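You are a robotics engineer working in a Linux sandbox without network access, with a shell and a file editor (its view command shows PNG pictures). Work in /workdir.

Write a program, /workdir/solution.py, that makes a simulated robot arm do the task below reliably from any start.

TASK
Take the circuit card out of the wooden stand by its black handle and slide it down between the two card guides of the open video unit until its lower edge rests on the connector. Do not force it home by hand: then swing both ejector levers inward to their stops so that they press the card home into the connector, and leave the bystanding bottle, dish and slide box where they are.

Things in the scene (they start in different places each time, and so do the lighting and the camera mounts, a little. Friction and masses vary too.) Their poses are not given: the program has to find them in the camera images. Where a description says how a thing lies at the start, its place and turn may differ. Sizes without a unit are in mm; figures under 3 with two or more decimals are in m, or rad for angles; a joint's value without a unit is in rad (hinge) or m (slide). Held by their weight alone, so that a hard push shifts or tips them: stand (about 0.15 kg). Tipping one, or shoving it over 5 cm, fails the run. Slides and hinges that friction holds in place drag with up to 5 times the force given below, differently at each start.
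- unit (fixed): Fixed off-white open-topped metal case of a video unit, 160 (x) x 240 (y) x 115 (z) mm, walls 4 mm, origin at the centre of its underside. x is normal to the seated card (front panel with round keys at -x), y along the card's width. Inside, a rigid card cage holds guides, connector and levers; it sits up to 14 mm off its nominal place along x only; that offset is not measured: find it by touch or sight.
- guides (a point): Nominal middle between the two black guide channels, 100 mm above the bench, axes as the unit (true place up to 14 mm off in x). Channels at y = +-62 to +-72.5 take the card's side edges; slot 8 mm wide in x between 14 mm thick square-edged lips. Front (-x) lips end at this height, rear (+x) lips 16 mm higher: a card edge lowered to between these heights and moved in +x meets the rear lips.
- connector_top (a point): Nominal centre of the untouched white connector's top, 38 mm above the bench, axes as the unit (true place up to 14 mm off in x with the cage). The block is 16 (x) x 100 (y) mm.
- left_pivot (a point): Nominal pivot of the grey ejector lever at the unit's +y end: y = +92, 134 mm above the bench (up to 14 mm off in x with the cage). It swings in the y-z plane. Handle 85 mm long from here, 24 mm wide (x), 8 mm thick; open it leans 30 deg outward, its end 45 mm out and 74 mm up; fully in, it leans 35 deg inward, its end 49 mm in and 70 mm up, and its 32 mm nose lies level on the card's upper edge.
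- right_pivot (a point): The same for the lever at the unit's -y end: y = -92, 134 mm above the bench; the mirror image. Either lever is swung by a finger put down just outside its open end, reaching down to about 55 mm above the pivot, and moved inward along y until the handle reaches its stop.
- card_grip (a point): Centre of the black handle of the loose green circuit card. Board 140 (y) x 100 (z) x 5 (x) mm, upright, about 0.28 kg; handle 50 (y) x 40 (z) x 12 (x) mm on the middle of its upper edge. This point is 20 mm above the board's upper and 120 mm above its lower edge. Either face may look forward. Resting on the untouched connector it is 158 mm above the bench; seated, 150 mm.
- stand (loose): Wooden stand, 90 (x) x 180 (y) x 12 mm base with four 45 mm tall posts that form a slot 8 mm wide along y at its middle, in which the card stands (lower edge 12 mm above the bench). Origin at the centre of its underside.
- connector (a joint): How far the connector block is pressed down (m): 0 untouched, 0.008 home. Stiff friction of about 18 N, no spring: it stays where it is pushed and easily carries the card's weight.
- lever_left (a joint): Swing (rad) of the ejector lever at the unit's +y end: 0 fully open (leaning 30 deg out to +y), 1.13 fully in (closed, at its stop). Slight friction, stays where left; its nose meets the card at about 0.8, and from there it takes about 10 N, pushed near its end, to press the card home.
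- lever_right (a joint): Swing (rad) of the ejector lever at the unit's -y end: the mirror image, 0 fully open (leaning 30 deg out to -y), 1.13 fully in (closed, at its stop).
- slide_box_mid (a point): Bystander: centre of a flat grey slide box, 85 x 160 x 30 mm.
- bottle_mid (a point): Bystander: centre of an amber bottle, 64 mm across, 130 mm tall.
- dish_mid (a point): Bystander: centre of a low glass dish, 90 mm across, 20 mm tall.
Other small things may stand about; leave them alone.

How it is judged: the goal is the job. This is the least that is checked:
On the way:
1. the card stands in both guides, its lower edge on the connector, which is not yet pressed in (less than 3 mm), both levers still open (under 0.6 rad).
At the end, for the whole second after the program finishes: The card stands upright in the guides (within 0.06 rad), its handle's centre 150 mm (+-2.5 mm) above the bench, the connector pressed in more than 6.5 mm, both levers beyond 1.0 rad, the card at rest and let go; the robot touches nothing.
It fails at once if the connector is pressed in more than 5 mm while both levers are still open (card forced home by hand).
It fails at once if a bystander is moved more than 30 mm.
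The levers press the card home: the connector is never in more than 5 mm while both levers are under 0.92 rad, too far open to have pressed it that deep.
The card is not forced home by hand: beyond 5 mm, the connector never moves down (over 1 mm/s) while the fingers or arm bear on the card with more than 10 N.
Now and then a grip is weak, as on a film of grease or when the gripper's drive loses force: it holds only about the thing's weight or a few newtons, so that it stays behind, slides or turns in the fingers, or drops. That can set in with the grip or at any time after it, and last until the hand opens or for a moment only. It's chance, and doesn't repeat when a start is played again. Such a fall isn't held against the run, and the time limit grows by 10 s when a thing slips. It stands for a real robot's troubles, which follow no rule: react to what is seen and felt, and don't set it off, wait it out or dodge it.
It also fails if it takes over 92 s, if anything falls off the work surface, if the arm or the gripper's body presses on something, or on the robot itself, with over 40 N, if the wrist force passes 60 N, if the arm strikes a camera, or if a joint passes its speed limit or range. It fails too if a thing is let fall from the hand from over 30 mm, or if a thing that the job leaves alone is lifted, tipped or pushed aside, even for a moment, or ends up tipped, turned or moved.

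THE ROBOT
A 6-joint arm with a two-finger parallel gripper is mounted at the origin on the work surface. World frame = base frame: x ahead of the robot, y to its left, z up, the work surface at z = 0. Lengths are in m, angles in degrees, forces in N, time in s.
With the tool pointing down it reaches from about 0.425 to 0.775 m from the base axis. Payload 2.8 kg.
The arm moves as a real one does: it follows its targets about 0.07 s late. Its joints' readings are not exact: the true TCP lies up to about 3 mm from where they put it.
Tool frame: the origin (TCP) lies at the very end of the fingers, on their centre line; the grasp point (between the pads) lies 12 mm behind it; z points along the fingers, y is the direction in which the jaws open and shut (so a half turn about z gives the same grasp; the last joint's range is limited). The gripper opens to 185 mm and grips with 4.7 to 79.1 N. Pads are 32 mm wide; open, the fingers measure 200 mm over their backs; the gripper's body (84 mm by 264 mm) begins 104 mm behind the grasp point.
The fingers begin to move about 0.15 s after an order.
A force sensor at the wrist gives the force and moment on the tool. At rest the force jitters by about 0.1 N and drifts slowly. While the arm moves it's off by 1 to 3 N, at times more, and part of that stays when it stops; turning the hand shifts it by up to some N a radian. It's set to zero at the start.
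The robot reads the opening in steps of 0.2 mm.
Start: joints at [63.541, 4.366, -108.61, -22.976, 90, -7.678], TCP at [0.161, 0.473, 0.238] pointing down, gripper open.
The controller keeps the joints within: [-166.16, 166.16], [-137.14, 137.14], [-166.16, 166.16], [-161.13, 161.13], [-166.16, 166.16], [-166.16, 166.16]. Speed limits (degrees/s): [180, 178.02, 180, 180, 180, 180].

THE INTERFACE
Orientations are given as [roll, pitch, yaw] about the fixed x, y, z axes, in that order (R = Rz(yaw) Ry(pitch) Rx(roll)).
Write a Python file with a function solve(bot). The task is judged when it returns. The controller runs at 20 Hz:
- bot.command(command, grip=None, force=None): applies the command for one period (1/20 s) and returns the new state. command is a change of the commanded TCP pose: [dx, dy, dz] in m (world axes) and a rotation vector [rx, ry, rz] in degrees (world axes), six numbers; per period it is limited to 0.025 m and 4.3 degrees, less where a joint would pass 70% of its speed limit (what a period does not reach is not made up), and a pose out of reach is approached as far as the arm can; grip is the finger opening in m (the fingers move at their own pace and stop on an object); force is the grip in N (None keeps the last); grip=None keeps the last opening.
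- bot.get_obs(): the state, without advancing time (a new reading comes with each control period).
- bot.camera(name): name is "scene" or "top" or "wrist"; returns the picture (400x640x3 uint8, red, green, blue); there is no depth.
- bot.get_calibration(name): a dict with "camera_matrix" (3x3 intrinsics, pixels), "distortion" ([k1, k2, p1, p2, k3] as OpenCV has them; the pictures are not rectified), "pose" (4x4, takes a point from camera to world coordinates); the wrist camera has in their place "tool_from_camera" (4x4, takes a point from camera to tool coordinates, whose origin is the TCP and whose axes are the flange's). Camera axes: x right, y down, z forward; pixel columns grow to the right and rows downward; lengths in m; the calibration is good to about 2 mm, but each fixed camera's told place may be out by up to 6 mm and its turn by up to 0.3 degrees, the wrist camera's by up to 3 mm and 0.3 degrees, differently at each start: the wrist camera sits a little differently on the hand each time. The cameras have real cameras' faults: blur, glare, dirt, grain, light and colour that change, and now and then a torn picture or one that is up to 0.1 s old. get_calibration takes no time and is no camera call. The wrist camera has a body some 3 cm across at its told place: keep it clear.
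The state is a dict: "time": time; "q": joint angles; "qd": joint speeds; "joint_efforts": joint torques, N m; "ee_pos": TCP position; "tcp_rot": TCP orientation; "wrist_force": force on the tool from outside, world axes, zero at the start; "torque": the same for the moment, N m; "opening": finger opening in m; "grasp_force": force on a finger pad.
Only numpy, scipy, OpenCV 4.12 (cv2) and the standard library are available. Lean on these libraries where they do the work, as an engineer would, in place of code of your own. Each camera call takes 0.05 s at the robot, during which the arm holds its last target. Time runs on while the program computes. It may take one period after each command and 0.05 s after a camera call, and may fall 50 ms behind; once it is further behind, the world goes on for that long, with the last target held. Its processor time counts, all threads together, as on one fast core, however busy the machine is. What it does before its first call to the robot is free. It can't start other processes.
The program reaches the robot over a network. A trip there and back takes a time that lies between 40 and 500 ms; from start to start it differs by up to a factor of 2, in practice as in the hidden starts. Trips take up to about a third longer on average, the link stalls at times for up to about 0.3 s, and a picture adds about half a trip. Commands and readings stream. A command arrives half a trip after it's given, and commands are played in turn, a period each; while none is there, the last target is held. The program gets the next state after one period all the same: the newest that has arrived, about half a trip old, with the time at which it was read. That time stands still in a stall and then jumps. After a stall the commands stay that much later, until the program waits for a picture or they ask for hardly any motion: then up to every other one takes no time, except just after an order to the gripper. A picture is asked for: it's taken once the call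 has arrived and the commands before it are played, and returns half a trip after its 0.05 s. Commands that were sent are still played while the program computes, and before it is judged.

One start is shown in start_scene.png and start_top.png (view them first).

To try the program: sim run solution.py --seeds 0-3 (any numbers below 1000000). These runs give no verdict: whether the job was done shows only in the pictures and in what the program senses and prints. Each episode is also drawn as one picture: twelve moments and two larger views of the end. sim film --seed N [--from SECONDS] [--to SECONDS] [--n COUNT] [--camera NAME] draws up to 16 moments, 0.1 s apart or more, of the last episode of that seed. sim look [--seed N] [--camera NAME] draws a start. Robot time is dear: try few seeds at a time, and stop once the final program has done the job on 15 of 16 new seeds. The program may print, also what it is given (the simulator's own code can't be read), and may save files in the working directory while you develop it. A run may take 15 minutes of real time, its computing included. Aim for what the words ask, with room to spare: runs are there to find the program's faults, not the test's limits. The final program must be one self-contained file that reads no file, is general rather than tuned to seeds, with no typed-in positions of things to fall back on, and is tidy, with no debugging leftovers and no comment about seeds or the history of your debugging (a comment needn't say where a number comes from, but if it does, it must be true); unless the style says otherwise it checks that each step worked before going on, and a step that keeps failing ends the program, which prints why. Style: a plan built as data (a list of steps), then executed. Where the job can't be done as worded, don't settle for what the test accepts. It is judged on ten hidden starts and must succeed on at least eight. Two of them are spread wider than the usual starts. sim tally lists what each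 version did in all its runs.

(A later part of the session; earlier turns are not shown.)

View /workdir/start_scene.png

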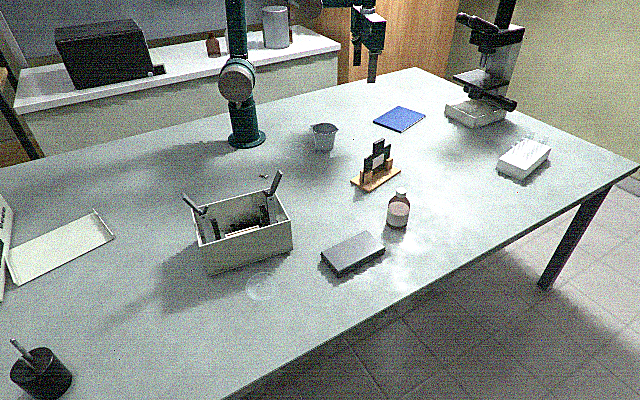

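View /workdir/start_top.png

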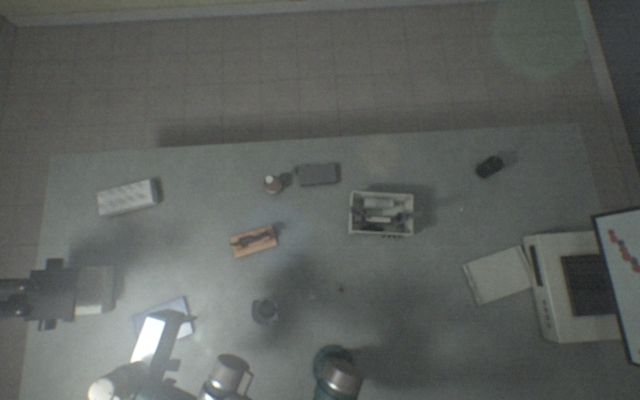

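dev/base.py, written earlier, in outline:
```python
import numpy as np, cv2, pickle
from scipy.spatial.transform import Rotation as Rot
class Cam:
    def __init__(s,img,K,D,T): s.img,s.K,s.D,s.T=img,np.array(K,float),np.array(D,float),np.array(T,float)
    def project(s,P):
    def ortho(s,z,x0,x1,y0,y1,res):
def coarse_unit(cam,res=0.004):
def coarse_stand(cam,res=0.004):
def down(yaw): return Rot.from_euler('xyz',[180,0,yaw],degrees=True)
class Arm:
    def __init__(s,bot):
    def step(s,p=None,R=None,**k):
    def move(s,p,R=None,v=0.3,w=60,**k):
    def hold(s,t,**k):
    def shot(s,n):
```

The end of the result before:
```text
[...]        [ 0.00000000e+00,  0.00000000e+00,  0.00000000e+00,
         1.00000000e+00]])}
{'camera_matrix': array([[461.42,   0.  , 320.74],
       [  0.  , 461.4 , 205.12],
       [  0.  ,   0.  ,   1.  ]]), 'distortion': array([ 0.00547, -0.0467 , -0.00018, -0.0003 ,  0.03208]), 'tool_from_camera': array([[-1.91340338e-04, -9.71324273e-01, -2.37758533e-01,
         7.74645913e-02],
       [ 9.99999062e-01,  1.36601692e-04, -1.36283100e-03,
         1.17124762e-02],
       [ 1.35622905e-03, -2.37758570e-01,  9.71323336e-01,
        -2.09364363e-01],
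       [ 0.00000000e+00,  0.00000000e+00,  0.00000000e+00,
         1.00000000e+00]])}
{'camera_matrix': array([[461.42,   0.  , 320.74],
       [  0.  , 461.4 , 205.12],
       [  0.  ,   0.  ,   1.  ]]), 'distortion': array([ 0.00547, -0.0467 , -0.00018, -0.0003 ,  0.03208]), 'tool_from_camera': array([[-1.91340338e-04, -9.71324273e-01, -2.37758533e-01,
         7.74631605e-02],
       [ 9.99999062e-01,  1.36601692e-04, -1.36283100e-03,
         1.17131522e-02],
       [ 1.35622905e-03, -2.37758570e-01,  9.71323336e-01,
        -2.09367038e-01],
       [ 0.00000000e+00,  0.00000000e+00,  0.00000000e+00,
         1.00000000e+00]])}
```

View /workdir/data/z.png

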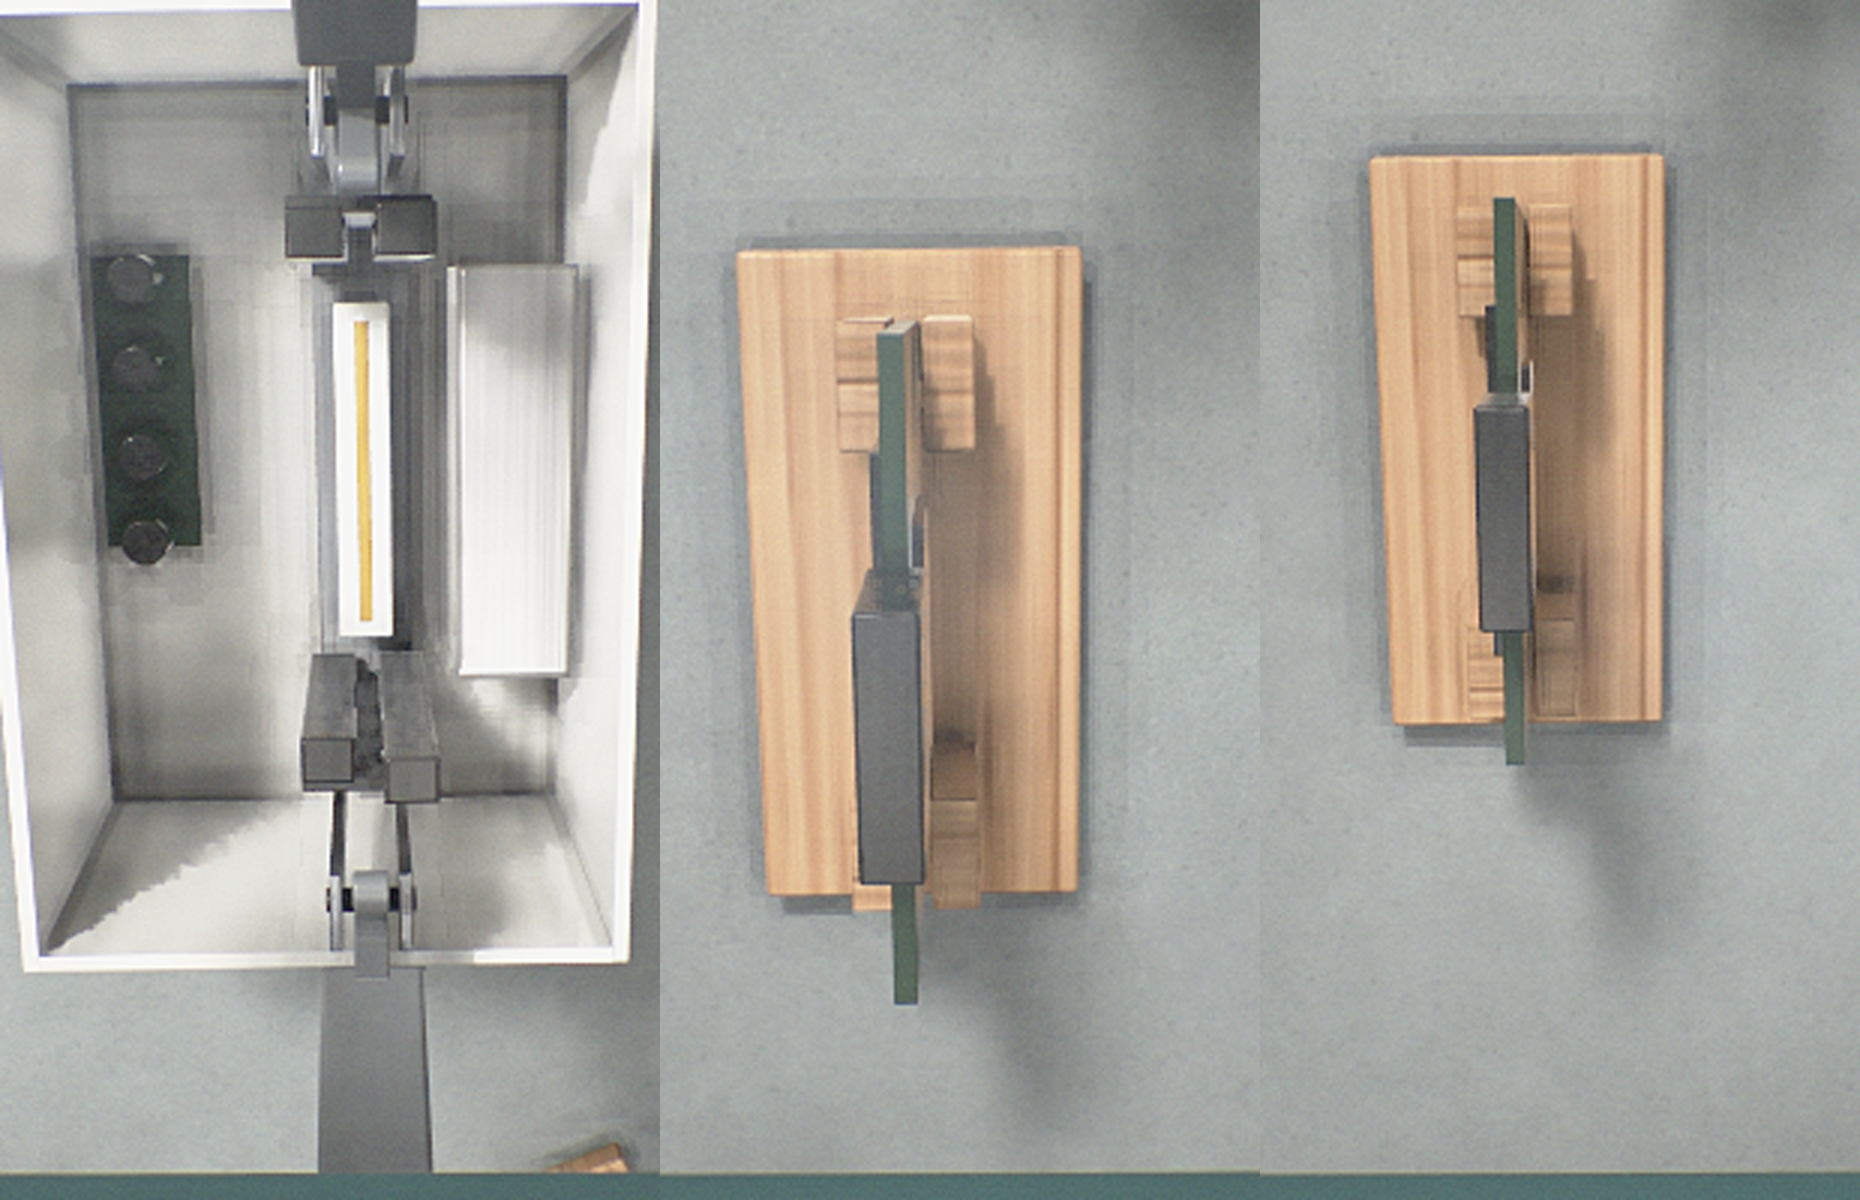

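```bash
cd /workdir; cat > dev/vis.py <<'E'
from base import *
from scipy.optimize import least_squares
def pose_of(x):
    T=np.eye(4); T[:3,:3]=Rot.from_euler('xyz',x[3:6],degrees=True).as_matrix(); T[:3,3]=x[:3]; return T
def put(T,P): return np.asarray(P)@T[:3,:3].T+T[:3,3]
def outline(hx,hy,z,step=0.004,trim=0.002,sides='xy'):
    """points, outward normals, tangents"""
    P=[];N=[]
    for s in(-1,1):
        if 'x' in sides:
            for y in np.linspace(-hy+trim,hy-trim,max(3,int(2*hy/step))): P.append((s*hx,y,z));N.append((s,0,0))
        if 'y' in sides:
            for x in np.linspace(-hx+trim,hx-trim,max(3,int(2*hx/step))): P.append((x,s*hy,z));N.append((0,s,0))
    return np.array(P,float),np.array(N,float)
def channel(img,kind):
    f=cv2.GaussianBlur(img.astype(np.float32),(0,0),0.7)+10
    if kind=='bright': return f.mean(2)/f.mean()
    if kind=='warm': return (f[...,0]-f[...,2])/f.mean()
    if kind=='dark': return -f[...,0]/f.mean()
def profile(cam,ch,T,P,N,reach):
    uv=cam.project(put(T,P)); t=cam.project(put(T,P+1e-3*np.cross([0,0,1],N)))-uv; o=cam.project(put(T,P+1e-3*N))-uv
    n=np.c_[t[:,1],-t[:,0]]; n/=np.linalg.norm(n,axis=1)[:,None]; n*=np.sign((n*o).sum(1))[:,None]
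    s=np.arange(-reach-1,reach+1.01,0.25)
    m=(uv[:,None]+s[None,:,None]*n[:,None]).astype(np.float32)
    v=cv2.remap(ch,m,None,cv2.INTER_CUBIC,borderMode=cv2.BORDER_REPLICATE)
    return uv,n,s[4:-4],v[:,:-8]-v[:,8:]
def fit(cam,ch,P,N,x0,sig,reaches,floor=0.04):
    x0=np.array(x0,float); x=x0.copy(); sig=np.array(sig,float)
    for r in reaches:
        uv,n,s,g=profile(cam,ch,pose_of(x),P,N,r)
        k=g.argmax(1); ok=(g.max(1)>floor)&(k>0)&(k<len(s)-1)&(uv>2).all(1)&(uv<[637,385]).all(1)
        tgt=(uv+s[k,None]*n)[ok]
        f=lambda z:((cam.project(put(pose_of(x0+z*sig),P[ok]))-tgt)*n[ok]).sum(1)
        sol=least_squares(lambda z:np.r_[f(z)/max(.5,r/8),z],(x-x0)/sig,loss='cauchy',max_nfev=12,diff_step=None,xtol=1e-3,ftol=1e-3)
        x=x0+sol.x*sig; res=f(sol.x)
    return x,(abs(res)<1).sum()/len(P),np.median(abs(res))
def draw(cam,sets,k=3):
    im=cv2.resize(cam.img[...,::-1],None,fx=k,fy=k,interpolation=cv2.INTER_CUBIC)
    for P in sets:
        for u in cam.project(P): cv2.circle(im,tuple(np.round((u+.5)*k-.5).astype(int)),1,(0,0,255),-1)
    return im
E
cat > dev/t1.py <<'E'
import sys,glob,time; sys.path.insert(0,'dev')
from vis import *
np.set_printoptions(precision=2,suppress=True,linewidth=150)
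S=np.array([1e3]*3+[1]*3)
ims=[]
for f in sorted(glob.glob('data/p1_*.pkl')):
    D=pickle.load(open(f,'rb')); print(f); row=[]
    for i,(tag,c,s) in enumerate(D['w']):
        cam=Cam(**c); t=time.time()
        if tag=='u':
            u=D['u']; P,N=outline(.08,.12,.115)
            x,q,r=fit(cam,channel(cam.img,'bright'),P,N,[u[1],u[2],0,0,0,u[3]],[.02,.02,.003,.02,.02,5],[25,10,4,2])
            P2,N2=outline(.008,.05,.038,step=.002)
            x2,q2,r2=fit(cam,channel(cam.img,'bright'),P2,N2,x,[.02,.02,1e-5,.001,.001,.001],[25,10,4,2])
            P3,N3=outline(.002,.045,.038,step=.002,trim=.001)
            x3,q3,r3=fit(cam,channel(cam.img,'warm'),P3,N3,x,[.02,.02,1e-5,.001,.001,.001],[25,10,4,2])
            Ti=np.linalg.inv(pose_of(x))
            print(tag,x*S,round(q,2),round(r,2),'conn',put(Ti,x2[:3])*1e3,round(q2,2),'stripe',put(Ti,x3[:3])*1e3,round(q3,2),round(time.time()-t,3))
            im=draw(cam,[put(pose_of(x),P),put(pose_of(x3),P3)],2)
        else:
            u=D['st']; P,N=outline(.045,.09,.012)
            x,q,r=fit(cam,channel(cam.img,'warm'),P,N,[u[1],u[2],0,0,0,u[3]],[.02,.02,.003,.02,.02,5],[25,10,4,2])
            Pa,Na=outline(.0025,.07,.112,step=.002,trim=.0008); k=abs(Pa[:,1])>.04; Pb,Nb=outline(.006,.025,.152,step=.0015,trim=.001); k2=abs(Pb[:,0])>.003
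            P2,N2=np.r_[Pa[k],Pb[k2]],np.r_[Na[k],Nb[k2]]
            x2,q2,r2=fit(cam,channel(cam.img,'dark'),P2,N2,x,[.003,.01,1e-4,.001,.5,1],[10,5,3,2])
            print(tag,x*S,round(q,2),round(r,2),'card',put(np.linalg.inv(pose_of(x)),x2[:3])*1e3,x2[3:]-x[3:],put(pose_of(x2),[0,0,.132])*1e3,round(q2,2),round(time.time()-t,3))
            im=draw(cam,[put(pose_of(x),P),put(pose_of(x2),P2)],2)
        if i in(0,4,5): row.append(im[:,340:940])
    ims.append(np.hstack(row))
cv2.imwrite('data/z.png',np.vstack(ims[:2]))
E
python3 dev/t1.py
```

View /workdir/data/z.png

```text
data/p1_495.pkl
u [ 502.87 -273.58    0.42   -0.01    0.     15.03] 0.95 0.02 conn [-13.36  -0.35  -0.  ] 1.0 stripe [-13.35  25.02   0.  ] 0.72 0.15
u [ 497.03 -251.12    0.2    -0.     -0.     15.05] 0.56 0.01 conn [-13.2  -12.75  -0.  ] 0.83 stripe [-13.37   8.42   0.  ] 0.67 0.115
u [ 501.77 -269.47    0.46   -0.     -0.01   15.02] 0.94 0.02 conn [-13.09   0.23   0.  ] 0.84 stripe [-13.46  -5.27   0.  ] 0.93 0.133
s [572.37 254.05  -1.46  -0.    -0.    13.87] 0.99 0.02 card [-0.21 -1.84  0.02] [ 0.   -0.   -0.01] [572.61 252.21 130.56] 0.96 0.065
s [573.28 249.64  -1.97  -0.     0.    13.88] 0.99 0.01 card [-1.09 -1.52  0.03] [-0.    0.55  0.25] [573.82 248.22 130.06] 0.88 0.076
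s [572.73 249.94  -1.84  -0.    -0.    13.9 ] 0.93 0.01 card [-0.34 -1.62  0.07] [-0.    0.28  0.02] [573.41 248.44 130.23] 0.89 0.059
data/p1_501.pkl
u [495.41 205.84  -0.53  -0.    -0.   -14.62] 0.93 0.02 conn [ 4.66  0.21 -0.  ] 0.99 stripe [ 4.55  0.11 -0.  ] 1.0 0.096
u [495.05 205.63  -0.92   0.    -0.   -14.64] 0.78 0.01 conn [ 4.73 -0.14 -0.  ] 1.0 stripe [ 4.66  0.37 -0.  ] 1.0 0.127
u [491.7  208.42  -0.47  -0.    -0.01 -14.62] 0.94 0.01 conn [ 5.02  0.07 -0.  ] 0.84 stripe [ 4.49  0.06 -0.  ] 1.0 0.106
s [ 583.89 -157.47   -2.99   -0.     -0.    -21.87] 0.99 0.06 card [-0.37 -0.44  0.02] [ 0.   -0.06 -0.12] [ 583.26 -157.69  129.03] 0.96 0.063
s [ 587.02 -160.2    -3.6    -0.     -0.    -21.92] 0.99 0.22 card [ 0.12 -0.98  0.01] [-0.  -0.2  0. ] [ 586.36 -160.98  128.41] 0.94 0.064
s [ 586.48 -159.7    -3.66   -0.     -0.    -21.88] 0.93 0.24 card [-0.01 -1.47  0.02] [-0.   -0.12 -0.09] [ 585.67 -160.95  128.36] 0.85 0.064
data/p1_536.pkl
u [533.1  139.17   1.61   0.     0.   -17.  ] 0.95 0.02 conn [12.06  0.27  0.  ] 1.0 stripe [12.19  6.05 -0.  ] 0.91 0.13
u [533.47 139.46   1.75  -0.     0.   -16.99] 0.78 0.01 conn [12.05  0.    0.  ] 1.0 stripe [12.15 24.86  0.  ] 0.72 0.13
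u [531.39 142.27   1.41   0.    -0.   -16.96] 0.93 0.02 conn [12.68  0.4  -0.  ] 0.89 stripe [12.39  5.65 -0.  ] 0.93 0.12
s [ 521.17 -224.54   -1.61    0.     -0.      6.74] 0.99 0.04 card [-0.84  1.22  0.01] [-0.    0.02 -0.07] [ 520.24 -223.43  130.41] 0.98 0.064
s [ 523.61 -227.04   -1.78   -0.     -0.      6.64] 0.99 0.23 card [-0.62  1.83  0.02] [-0.    0.27 -0.01] [ 523.39 -225.21  130.24] 0.94 0.062
s [ 524.07 -226.65   -1.63   -0.     -0.      6.7 ] 0.94 0.04 card [-0.64  1.7   0.03] [ 0.    0.26 -0.02] [ 523.83 -224.95  130.4 ] 0.89 0.064
```

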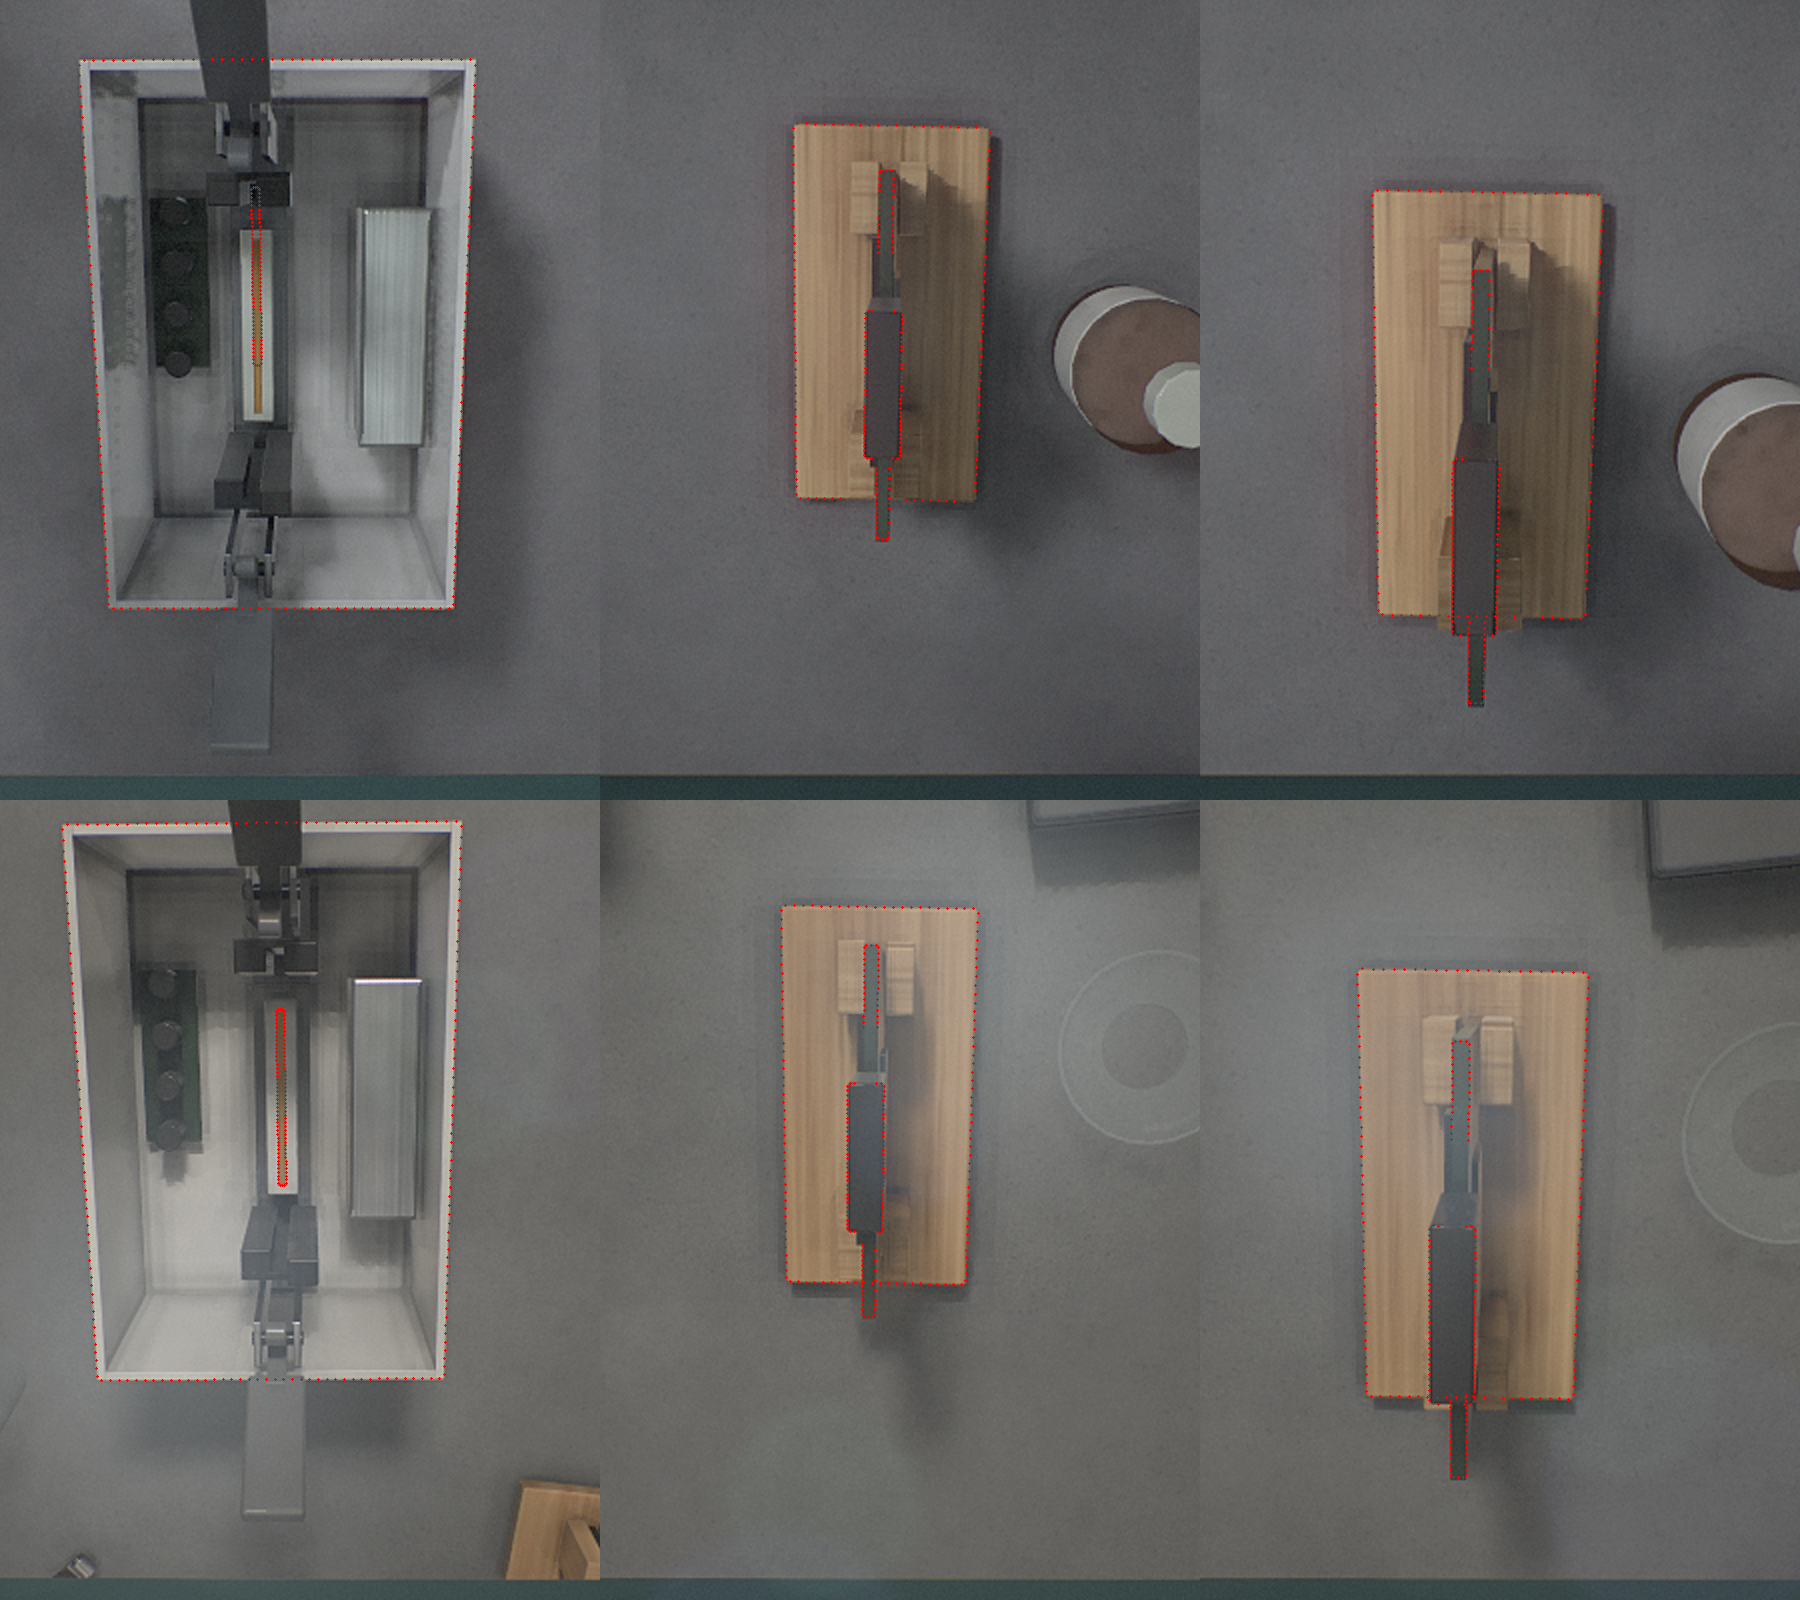

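```bash
cd /workdir; cat > dev/t2.py <<'E'
import sys,glob,time; sys.path.insert(0,'dev')
from vis import *
np.set_printoptions(precision=2,suppress=True,linewidth=150)
ims=[]
for f in sorted(glob.glob('data/p1_*.pkl')):
    D=pickle.load(open(f,'rb'))
    tag,c,s=D['w'][4]; c=dict(c); c['T']=D['cal']['wrist']['tool_from_camera']; cam=Cam(**c); h=s['opening']/2; print(h)
    P=[]
    for sg in(-1,1):
        P+=[(x,sg*h,0) for x in np.linspace(-.016,.016,9)]+[(x,sg*h,z) for x in(-.016,.016) for z in np.arange(0,-.061,-.01)]
    im=draw(cam,[P],4); ims.append(np.hstack([im[880:1560,:520],im[880:1560,1880:2400]]))
cv2.imwrite('data/z.png',np.vstack(ims))
E
python3 dev/t2.py
```

View /workdir/data/z.png

```text
0.09228449999999999
0.09228449999999999
0.09228449999999999
```

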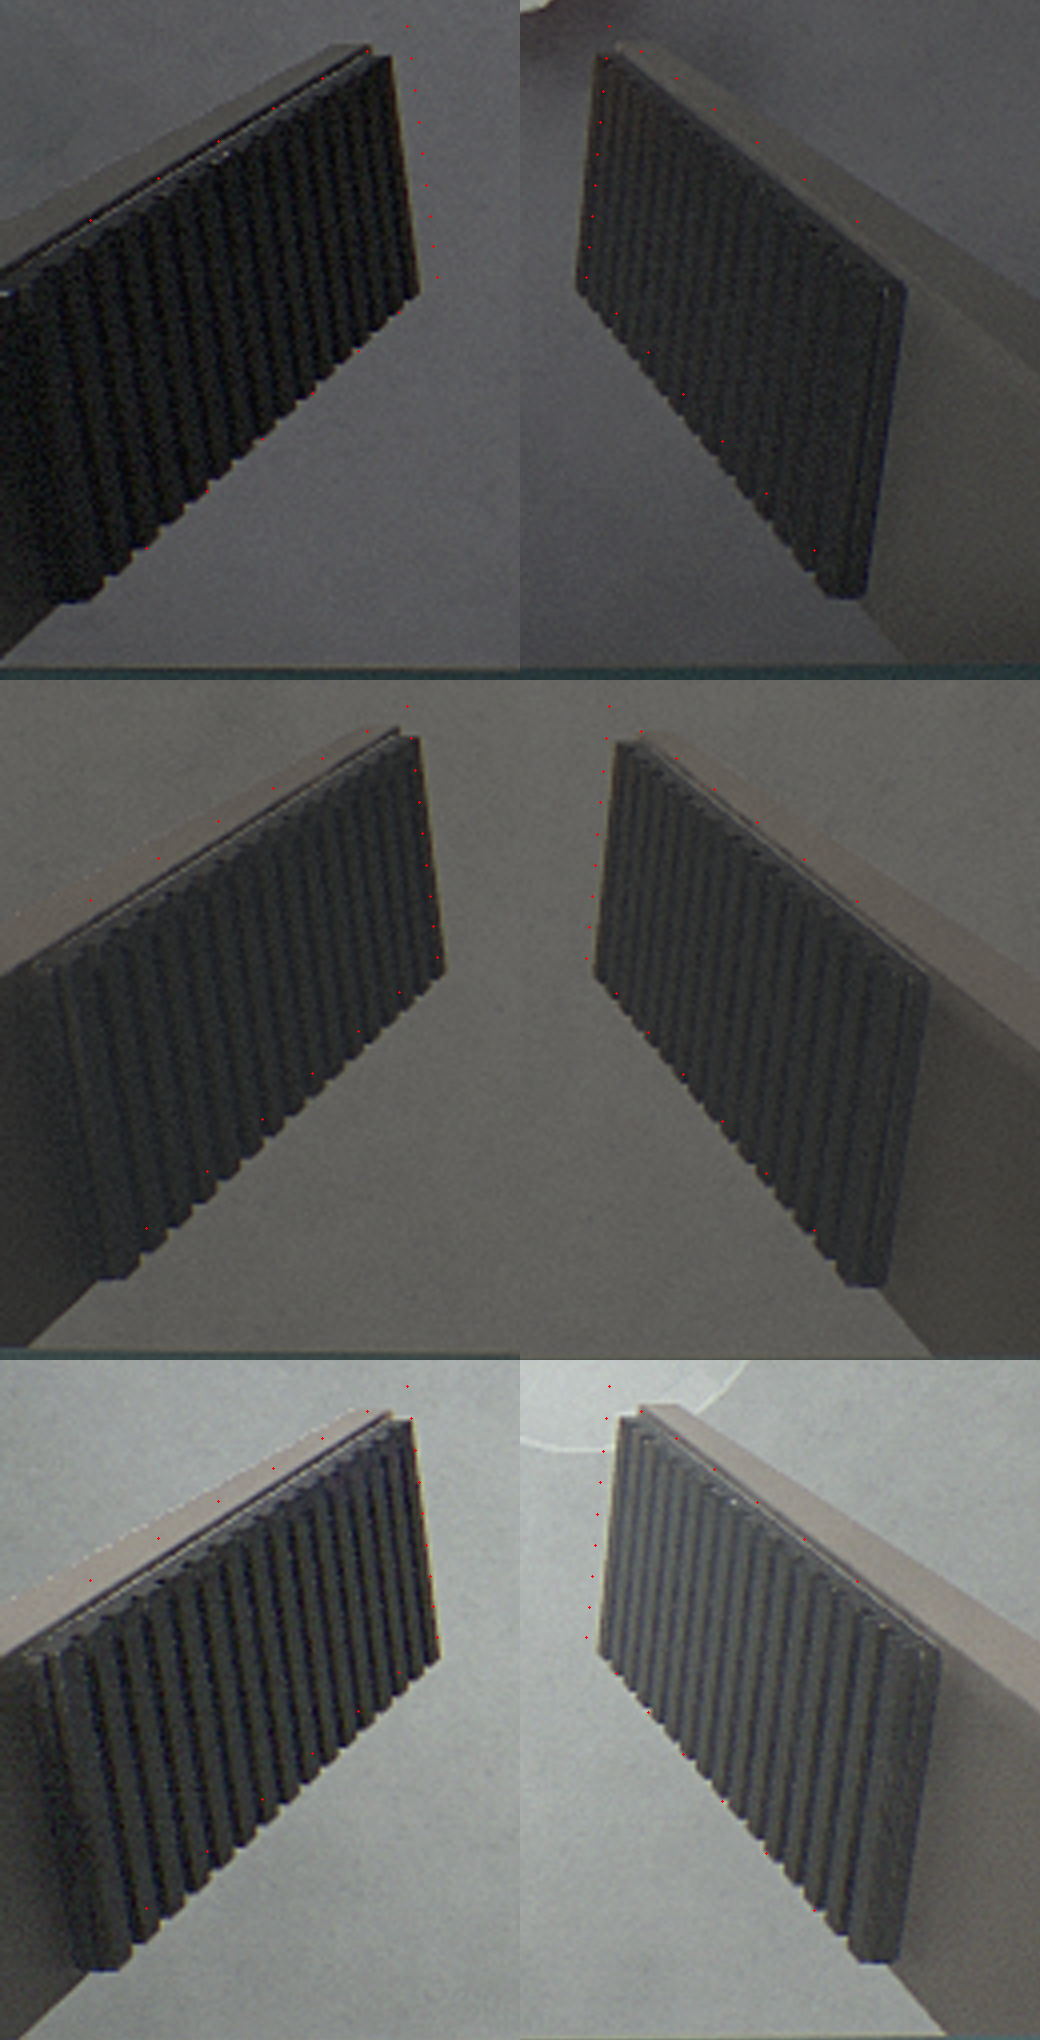

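```bash
cd /workdir; cat > solution.py <<'E'
"""Fit the circuit card into the video unit and press it home with the ejector levers."""
from collections import namedtuple

import cv2
import numpy as np
from scipy.optimize import least_squares
from scipy.spatial.transform import Rotation

cv2.setNumThreads(1)

PERIOD = 0.05
SEARCH_CENTRE, SEARCH_RADIUS = (0.58, 0.0), 0.52

RIM = (0.080, 0.120, 0.115)
STAND = (0.045, 0.090, 0.012)
CONNECTOR_TOP = 0.038
FRONT_LIPS, REAR_LIPS = 0.100, 0.116
BOARD_TOP, HANDLE_TOP = 0.100, 0.140
GRIP_HEIGHT = 0.104
OPEN = 0.185


class Failure(Exception):
    """A step did not do what it should."""


def pose(xyz=(0, 0, 0), rpy=(0, 0, 0)):
    T = np.eye(4)
    T[:3, :3] = Rotation.from_euler("xyz", rpy, degrees=True).as_matrix()
    T[:3, 3] = xyz
    return T


def put(T, points):
    return np.asarray(points, float) @ T[:3, :3].T + T[:3, 3]


def yaw_of(T):
    return np.degrees(np.arctan2(T[1, 0], T[0, 0]))


def hand(xyz, yaw):
    return pose(xyz, (180, 0, yaw))


inv = np.linalg.inv


class View:
    def __init__(self, image, calibration, T):
        self.image, self.T = image, T
        self.K = np.array(calibration["camera_matrix"], float)
        self.distortion = np.array(calibration["distortion"], float)
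        smooth = cv2.GaussianBlur(image.astype(np.float32), (0, 0), 0.7)
        smooth /= smooth.mean() + 10
        red, green, blue = cv2.split(smooth)
        self.bright, self.warm, self.dark = (red + green + blue) / 3, red - blue, -red

    def project(self, points):
        p = put(inv(self.T), np.reshape(points, (-1, 3)))
        x, y = p[:, 0] / p[:, 2], p[:, 1] / p[:, 2]
        k1, k2, p1, p2, k3 = self.distortion
        r = np.minimum(x * x + y * y, 1.5)
        f = 1 + r * (k1 + r * (k2 + r * k3))
        bent = np.c_[x * f + 2 * p1 * x * y + p2 * (r + 2 * x * x),
                     y * f + p1 * (r + 2 * y * y) + 2 * p2 * x * y]
        return bent * np.diag(self.K)[:2] + self.K[:2, 2]

    def sample(self, channel, pixels):
        return cv2.remap(channel, pixels.astype(np.float32), None, cv2.INTER_LINEAR,
                         borderMode=cv2.BORDER_REPLICATE)

    def plan_view(self, channel, centre, z, radius, cell):
        n = round(radius / cell)
        x, y = np.meshgrid(*[c + cell * np.arange(-n, n + 1) for c in centre])
        pixels = self.project(np.dstack([x, y, np.full_like(x, z)]))
        return self.sample(channel, pixels.reshape(*x.shape, 2))


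def search(plan, centre, cell, yaws, score):
    n = len(plan) // 2
    best = (-np.inf, None)
    for yaw in yaws:
        M = cv2.getRotationMatrix2D((n, n), float(yaw), 1)
        turned = cv2.warpAffine(plan, M, plan.shape, borderMode=cv2.BORDER_REPLICATE)
        _, value, _, at = cv2.minMaxLoc(score(turned))
        if value > best[0]:
            xy = np.add(centre, (cv2.invertAffineTransform(M) @ [*at, 1] - n) * cell)
            best = (value, pose((*xy, 0), (0, 0, yaw)))
    return best


def search_unit(view, centre, radius, cell, yaws):
    hx, hy = (round((h - 0.002) / cell - 0.01) for h in RIM[:2])

    def score(g):
        total = 0
        for axis, half, window in ((1, hx, (2, 2 * hy - 1)), (0, hy, (2 * hx - 1, 2))):
            ridge = g - np.maximum(np.roll(g, 3, axis), np.roll(g, -3, axis))
            line = cv2.blur(np.clip(ridge, -0.05, 0.15), window)
            total = total + np.roll(line, half, axis) + np.roll(line, -half - 1, axis)
        return total

    plan = np.log(view.plan_view(view.bright, centre, RIM[2], radius, cell) + 0.1)
    return search(plan, centre, cell, yaws, score)


def search_stand(view, centre, radius, cell, yaws):
    inner = tuple(2 * round(h / cell) + 1 for h in STAND[:2])
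    outer = tuple(n + 8 for n in inner)

    def score(g):
        a, b = (cv2.boxFilter(g, -1, size, normalize=False) for size in (inner, outer))
        return a / np.prod(inner) - (b - a) / (np.prod(outer) - np.prod(inner))

    plan = view.plan_view(view.warm / (view.bright + 0.1), centre, STAND[2], radius, cell)
    return search(np.clip(plan - np.median(plan), 0, 0.5), centre, cell, yaws, score)


def outline(hx, hy, z, step, keep=lambda x, y: True):
    rows = []
    for s in (-1, 1):
        for axis, along in ((0, hy), (1, hx)):
            count = max(3, round(2 * along / step))
            for u in along * (2 * (np.arange(count) + 0.5) / count - 1):
                rows.append((s * hx, u, z, s, 0, 0) if axis == 0 else (u, s * hy, z, 0, s, 0))
    return np.array([r for r in rows if keep(*r[:2])])


RIM_EDGES = outline(*RIM, 0.005)
STAND_EDGES = outline(*STAND, 0.005)
STRIPE_EDGES = outline(0.002, 0.045, CONNECTOR_TOP, 0.004, lambda x, y: abs(y) < 0.04)
CARD_EDGES = np.r_[outline(0.0025, 0.070, BOARD_TOP, 0.002, lambda x, y: abs(y) > 0.04),
                   outline(0.006, 0.025, HANDLE_TOP, 0.002, lambda x, y: abs(x) > 0.0025)]


def edge_profiles(view, channel, T, edges, reach):
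    points, outward = edges[:, :3], edges[:, 3:]
    at = view.project(put(T, points))
    along = view.project(put(T, points + 1e-3 * np.cross((0, 0, 1), outward))) - at
    out = view.project(put(T, points + 1e-3 * outward)) - at
    normal = np.c_[along[:, 1], -along[:, 0]] / np.linalg.norm(along, axis=1)[:, None]
    normal *= np.sign((normal * out).sum(1))[:, None]
    steps = np.arange(-reach - 1, reach + 1.01, 0.25)
    values = view.sample(channel, at[:, None] + steps[None, :, None] * normal[:, None])
    drop = cv2.blur(values[:, :-8] - values[:, 8:], (3, 1))
    return at, normal, steps[4:-4], drop


def fit_edges(view, channel, edges, guess, spread, reaches):
    spread = np.array(spread, float)
    free = np.flatnonzero(spread)

    def moved(z):
        change = np.zeros(6)
        change[free] = z * spread[free]
        return guess @ pose(change[:3], change[3:])

    z = np.zeros(len(free))
    for reach in reaches:
        at, normal, steps, drop = edge_profiles(view, channel, moved(z), edges, reach)
        k = drop.argmax(1)
        found = (drop.max(1) > 0.03) & (k > 0) & (k < len(steps) - 1)
        found &= ((at > 2) & (at < (637, 385))).all(1)
        if found.sum() < 6:
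            return guess, 0.0
        target, normal = (at + steps[k, None] * normal)[found], normal[found]

        def misfit(z):
            return ((view.project(put(moved(z), edges[found, :3])) - target) * normal).sum(1)

        z = least_squares(lambda z: np.r_[misfit(z) / max(0.5, reach / 6), z], z,
                          loss="cauchy", max_nfev=8, xtol=1e-3, ftol=1e-3).x
    return moved(z), (abs(misfit(z)) < 1).sum() / len(edges)


class Arm:
    def __init__(self, bot):
        self.bot = bot
        self.calibration = {n: bot.get_calibration(n) for n in ("top", "scene", "wrist")}
        self.mount = np.array(self.calibration["wrist"]["tool_from_camera"], float)
        self.state = bot.get_obs()
        self.sent = self.tool
        self.goal = self.tool
        self.trim = np.zeros(3)
        self.jaws = {}

    @property
    def tool(self):
        return pose(self.state["ee_pos"], self.state["tcp_rot"])

    @property
    def force(self):
        return np.array(self.state["wrist_force"], float)

    def step(self, goal=None):
        if goal is not None:
            self.goal = goal
        target = pose(self.trim) @ self.goal
        turn = Rotation.from_matrix(target[:3, :3] @ self.sent[:3, :3].T).as_rotvec(degrees=True)
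        self.state = self.bot.command(np.r_[target[:3, 3] - self.sent[:3, 3], turn], **self.jaws)
        self.sent, self.jaws = target, {}

    def hold(self, seconds):
        for _ in range(round(seconds / PERIOD)):
            self.step()

    def move(self, goal, speed=0.4, accel=0.9, watch=None):
        start = self.goal
        shift = goal[:3, 3] - start[:3, 3]
        turn = Rotation.from_matrix(goal[:3, :3] @ start[:3, :3].T).as_rotvec()
        length, angle = np.linalg.norm(shift), np.degrees(np.linalg.norm(turn))
        seconds = max(1.6 * length / speed, np.sqrt(5 * length / accel), 1.6 * angle / 75, 0.15)
        count = int(np.ceil(seconds / PERIOD))
        for u in 0.5 - 0.5 * np.cos(np.pi * np.arange(1, count + 1) / count):
            T = np.eye(4)
            T[:3, :3] = Rotation.from_rotvec(u * turn).as_matrix() @ start[:3, :3]
            T[:3, 3] = start[:3, 3] + u * shift
            self.step(T)
            if watch and watch():
                return False
        return True

    def rest(self):
        self.hold(0.15)
        still = 0
        for _ in range(30):
            before = self.state
            self.step()
            if self.state["time"] > before["time"]:
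                moved = np.linalg.norm(np.subtract(self.state["ee_pos"], before["ee_pos"]))
                still = still + 1 if moved < 1.5e-4 else 0
            if still >= 2 and np.linalg.norm(self.goal[:3, 3] - self.tool[:3, 3]) < 0.004:
                break

    def settle(self):
        for _ in range(3):
            self.rest()
            error = self.goal[:3, 3] - self.tool[:3, 3]
            if np.linalg.norm(error) < 3e-4:
                break
            self.trim = self.trim + np.clip(error, -0.002, 0.002)
            self.hold(0.1)

    def grip(self, opening, force):
        self.jaws = {"grip": opening, "force": force}

    def wait_for_jaws(self, limit=4.0):
        self.hold(0.35)
        still = 0
        for _ in range(round(limit / PERIOD)):
            before = self.state
            self.step()
            if self.state["time"] > before["time"]:
                still = still + 1 if abs(self.state["opening"] - before["opening"]) < 3e-4 else 0
            if still >= 4:
                break

    def look(self, name="wrist"):
        image = self.bot.camera(name)
        self.state = self.bot.get_obs()
        calibration = self.calibration[name]
        T = self.tool @ self.mount if name == "wrist" else np.array(calibration["pose"], float)
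        return View(image, calibration, T)


def report(job, text):
    print(f"{job.arm.state['time']:5.1f} s  {text}")


def fmt(T):
    return np.round(np.r_[T[:3, 3] * 1e3, Rotation.from_matrix(T[:3, :3]).as_euler("xyz", degrees=True)], 2)


class Job:
    def __init__(self, bot):
        self.arm = Arm(bot)


def survey(job):
    view = job.arm.look("top")
    area = (SEARCH_CENTRE, SEARCH_RADIUS, 0.004, range(-90, 90, 3))
    a, job.unit = search_unit(view, *area)
    b, job.stand = search_stand(view, *area)
    job.arm.look("scene")
    report(job, f"{a:.2f} {fmt(job.unit)} {b:.2f} {fmt(job.stand)}")


def calibrate_jaws(arm, view):
    half = arm.state["opening"] / 2
    tips = outline(0.016, half, 0, 0.002, lambda x, y: -0.013 < x < 0.009) * (1, 1, 1, -1, -1, 1)
    T, share = fit_edges(view, view.dark, tips, arm.tool, (0, 0.004, 0.004, 0, 0, 0), (12, 4, 2))
    d = (inv(arm.tool) @ T)[:3, 3]
    print("jaws", d * 1e3, share)
    if share > 0.7:
        arm.mount[1, 3] -= d[1]
        view.T = arm.tool @ arm.mount


def locate_unit(job):
    arm = job.arm
    arm.move(pose((0, 0, 0.3 - arm.goal[2, 3])) @ arm.goal)
    arm.move(job.unit @ hand((0, -0.02, 0.30), 90))
    arm.rest()
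    view = arm.look()
    calibrate_jaws(arm, view)
    _, guess = search_unit(view, job.unit[:2, 3], 0.19, 0.002, yaw_of(job.unit) + np.arange(-9, 9.1, 1.5))
    job.unit, share = fit_edges(view, view.bright, RIM_EDGES, guess, (0.01, 0.01, 0.004, 0, 0, 3), (8, 3, 2))
    job.cage, share2 = fit_edges(view, view.warm, STRIPE_EDGES, job.unit, (0.02, 0, 0, 0, 0, 0), (18, 4, 2))
    report(job, f"{fmt(job.unit)} {share:.2f} cage {fmt(inv(job.unit) @ job.cage)} {share2:.2f}")


def locate_card(job):
    arm = job.arm
    arm.move(job.stand @ hand((0, -0.03, 0.25), 90))
    arm.rest()
    view = arm.look()
    _, guess = search_stand(view, job.stand[:2, 3], 0.16, 0.002, yaw_of(job.stand) + np.arange(-9, 9.1, 1.5))
    guess[2, 3] = job.unit[2, 3]
    job.stand, share = fit_edges(view, view.warm, STAND_EDGES, guess, (0.01, 0.01, 0, 0, 0, 3), (8, 3, 2))
    job.card, share2 = fit_edges(view, view.dark, CARD_EDGES, job.stand @ pose((0, 0, STAND[2])),
                                 (0.002, 0.01, 0.003, 0, 0, 1), (10, 4, 2))
    report(job, f"{fmt(job.stand)} {share:.2f} card {fmt(inv(job.stand) @ job.card)} {share2:.2f}")


def grasp(job):
    arm = job.arm
    arm.grip(0.045, 40)
    arm.move(job.card @ hand((0, 0, 0.17), 90))
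    arm.wait_for_jaws()
    arm.move(job.card @ hand((0, 0, GRIP_HEIGHT), 90))
    arm.settle()
    arm.look()
    job.held = inv(arm.tool) @ job.card
    f0 = arm.force
    arm.grip(0, 40)
    arm.wait_for_jaws()
    arm.look()
    report(job, f"{arm.state['opening']} {arm.state['grasp_force']} {arm.force - f0} {fmt(job.held)}")
    arm.move(pose((0, 0, 0.06)) @ arm.goal, speed=0.1, accel=0.4)
    arm.rest()
    arm.look()
    arm.look("scene")
    report(job, f"{arm.state['opening']} {arm.state['grasp_force']} {arm.force - f0}")


def carry(job):
    arm = job.arm
    arm.move(pose((0, 0, 0.335 - arm.goal[2, 3])) @ arm.goal)
    arm.move(job.cage @ pose((0, 0, 0.23)) @ inv(job.held))
    arm.move(job.cage @ pose((0, 0, 0.13)) @ inv(job.held))
    arm.settle()
    view = arm.look()
    arm.look("scene")
    unit, share = fit_edges(view, view.bright, RIM_EDGES, job.unit, (0.003, 0.003, 0.003, 0, 0, 1), (5, 2))
    report(job, f"{fmt(inv(job.unit) @ unit)} {share}")


def insert(job):
    arm = job.arm
    f0 = arm.force
    for z, v in ((0.092, 0.015), (0.043, 0.03), (0.030, 0.002)):
        goal = job.cage @ pose((0, 0, z)) @ inv(job.held)
        while arm.goal[2, 3] > goal[2, 3]:
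            arm.step(pose((0, 0, -v * PERIOD)) @ arm.goal)
            if np.linalg.norm(arm.force - f0) > 6:
                break
        arm.rest()
        report(job, f"{fmt(inv(job.cage) @ arm.tool @ job.held)} {arm.force - f0}")
        if np.linalg.norm(arm.force - f0) > 5:
            break
    arm.look()
    if (inv(job.cage) @ arm.tool @ job.held)[2, 3] > 0.045:
        raise Failure("blocked")
    arm.grip(0.04, 40)
    arm.wait_for_jaws()
    arm.move(job.cage @ hand((0, 0, 0.235), 90))
    arm.grip(OPEN, 40)
    arm.move(job.cage @ hand((-0.03, 0, 0.26), 0))
    arm.rest()
    view = arm.look()
    unit, share = fit_edges(view, view.bright, RIM_EDGES, job.unit, (0.005, 0.005, 0.003, 0, 0, 1), (8, 3, 2))
    report(job, f"{fmt(inv(job.unit) @ unit)} {share}")
    job.cage = unit @ inv(job.unit) @ job.cage
    job.unit = unit


def levers(job):
    arm = job.arm
    for side in (1, -1):
        arm.move(job.cage @ hand((0, side * 0.055, 0.23), 0))
        arm.move(job.cage @ hand((0, side * 0.055, 0.192), 0))
        arm.grip(0.059, 10)
        arm.wait_for_jaws()
        report(job, f"{arm.state['opening']} {arm.state['grasp_force']} {arm.force}")
        arm.grip(0.075, 10)
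        arm.hold(0.3)
        arm.move(job.cage @ hand((0, side * 0.055, 0.23), 0))
        arm.grip(OPEN, 40)
        arm.wait_for_jaws()
    arm.move(job.cage @ hand((0, 0, 0.23), 0))
    arm.rest()
    arm.look()
    arm.move(job.cage @ hand((0, 0, 0.192), 0))
    arm.rest()
    f0 = arm.force
    for f in (10, 20, 30, 40):
        arm.grip(0.1, f)
        arm.wait_for_jaws()
        report(job, f"{arm.state['opening']} {arm.state['grasp_force']} {arm.force - f0}")
        if np.linalg.norm(arm.force - f0) > 25:
            break
    arm.look()
    arm.grip(OPEN, 40)
    arm.wait_for_jaws()
    arm.move(job.cage @ hand((-0.03, 0, 0.26), 0))
    arm.rest()
    arm.look()


def solve(bot):
    job = Job(bot)
    for step in (survey, locate_unit, locate_card, grasp, carry, insert, levers):
        step(job)
E
cat > dev/rec.py <<'E'

_solve = solve
def solve(bot):
    import pickle, os
    np.set_printoptions(precision=3, suppress=True, linewidth=200)
    L = {'s': [], 'im': [], 'cal': {n: bot.get_calibration(n) for n in ('top', 'scene', 'wrist')}}
    class B:
        def get_obs(s): return bot.get_obs()
        def get_calibration(s, n): return bot.get_calibration(n)
        def command(s, c, **k):
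            r = bot.command(c, **k); L['s'].append((np.array(c), k, r)); return r
        def camera(s, n):
            t = bot.get_obs()['time']; i = bot.camera(n); L['im'].append((n, i, bot.get_obs(), t)); return i
    try: _solve(B())
    finally:
        name = 'data/r_%s.pkl' % os.urandom(2).hex(); pickle.dump(L, open(name, 'wb')); print(name)
E
cat > dev/go.sh <<'E'
cd /workdir; cat ${2:-solution.py} dev/rec.py > dev/recorded.py; sim run dev/recorded.py --seeds $1 | tee -a data/log.txt
E
cat > dev/show.py <<'E'
import pickle,sys,cv2,numpy as np
L=pickle.load(open(f'data/r_{sys.argv[1]}.pkl','rb')); ims=[]
sel=[int(a) for a in sys.argv[2:]] or range(len(L['im']))
for k in sel:
    n,i,s,t=L['im'][k]; i=i[...,::-1].copy(); cv2.putText(i,f"{k} {n} {s['time']:.1f} ({s['time']-t:.2f})",(5,18),0,.6,(0,255,255),1); ims.append(i)
while len(ims)%3: ims.append(ims[0]*0)
cv2.imwrite('data/m.png',np.vstack([np.hstack(ims[i:i+3]) for i in range(0,len(ims),3)]))
E
bash dev/go.sh 1
```

```text
seed 1: ran (46.88 s, 0.1 s of it while the program computed)
  peaks (forces smoothed over 0.04 s; joint_speed as a share of its limit): {'wrist_N': 13.74, 'joint_speed': 0.45}
  printed:
      0.3 s  0.27 [ 498.88 -253.64    0.      0.      0.     15.  ] 0.23 [563.97 260.74   0.     0.     0.    15.  ]
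    jaws [ 0.    -1.774 -1.5  ] 1.0
      4.6 s  [ 504.84 -273.29    0.83    0.      0.     15.04] 0.95 cage [-13.25   0.     0.     0.     0.     0.  ] 1.00
      7.0 s  [574.8  250.21   0.83   0.     0.    13.91] 0.98 card [ 0.4  -1.24 12.99  0.    0.    0.3 ] 0.80
     11.0 s  0.011781 39.89881217479706 [ 0.305  0.007 -3.603] [ -0.63   0.47 103.17 179.88   0.01  90.1 ]
     12.5 s  0.011781 39.8986941576004 [ 0.05  -0.289 -3.803]
     18.0 s  [ 0.66 -0.5   0.89  0.    0.    0.01] 0.83125
     20.8 s  [ 0.14 -0.18 92.29  0.14  0.01  0.01] [ 0.056 -0.54   0.548]
     22.7 s  [-0.03  0.04 42.4   0.17  0.03  0.01] [ 0.116 -0.003  0.599]
     25.6 s  [ 0.84 -1.   38.61  0.02 -0.09 -0.01] [-1.213  1.767  9.876]
     29.7 s  [-2.05  2.64 -0.46  0.    0.    0.03] 0.93125
     32.1 s  0.059092 0.890706810168922 [-1.974  1.694 -0.517]
     36.6 s  0.059092 0.7930432545254007 [-2.7   -1.849  1.768]
     41.2 s  0.11051699999999999 7.331923670386136 [ 0.012  0.181 -3.117]
     41.8 s  0.109956 13.776580436897348 [-1.665  1.954 -9.177]
     42.3 s  0.109582 21.281994326709537 [ -0.631   0.886 -11.672]
     42.9 s  0.109208 28.733515259809792 [  0.353  -0.204 -13.861]
    data/r_840f.pkl
seed 1 drawn, picture: /workdir/pics/film_5_1.png
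1 run
```

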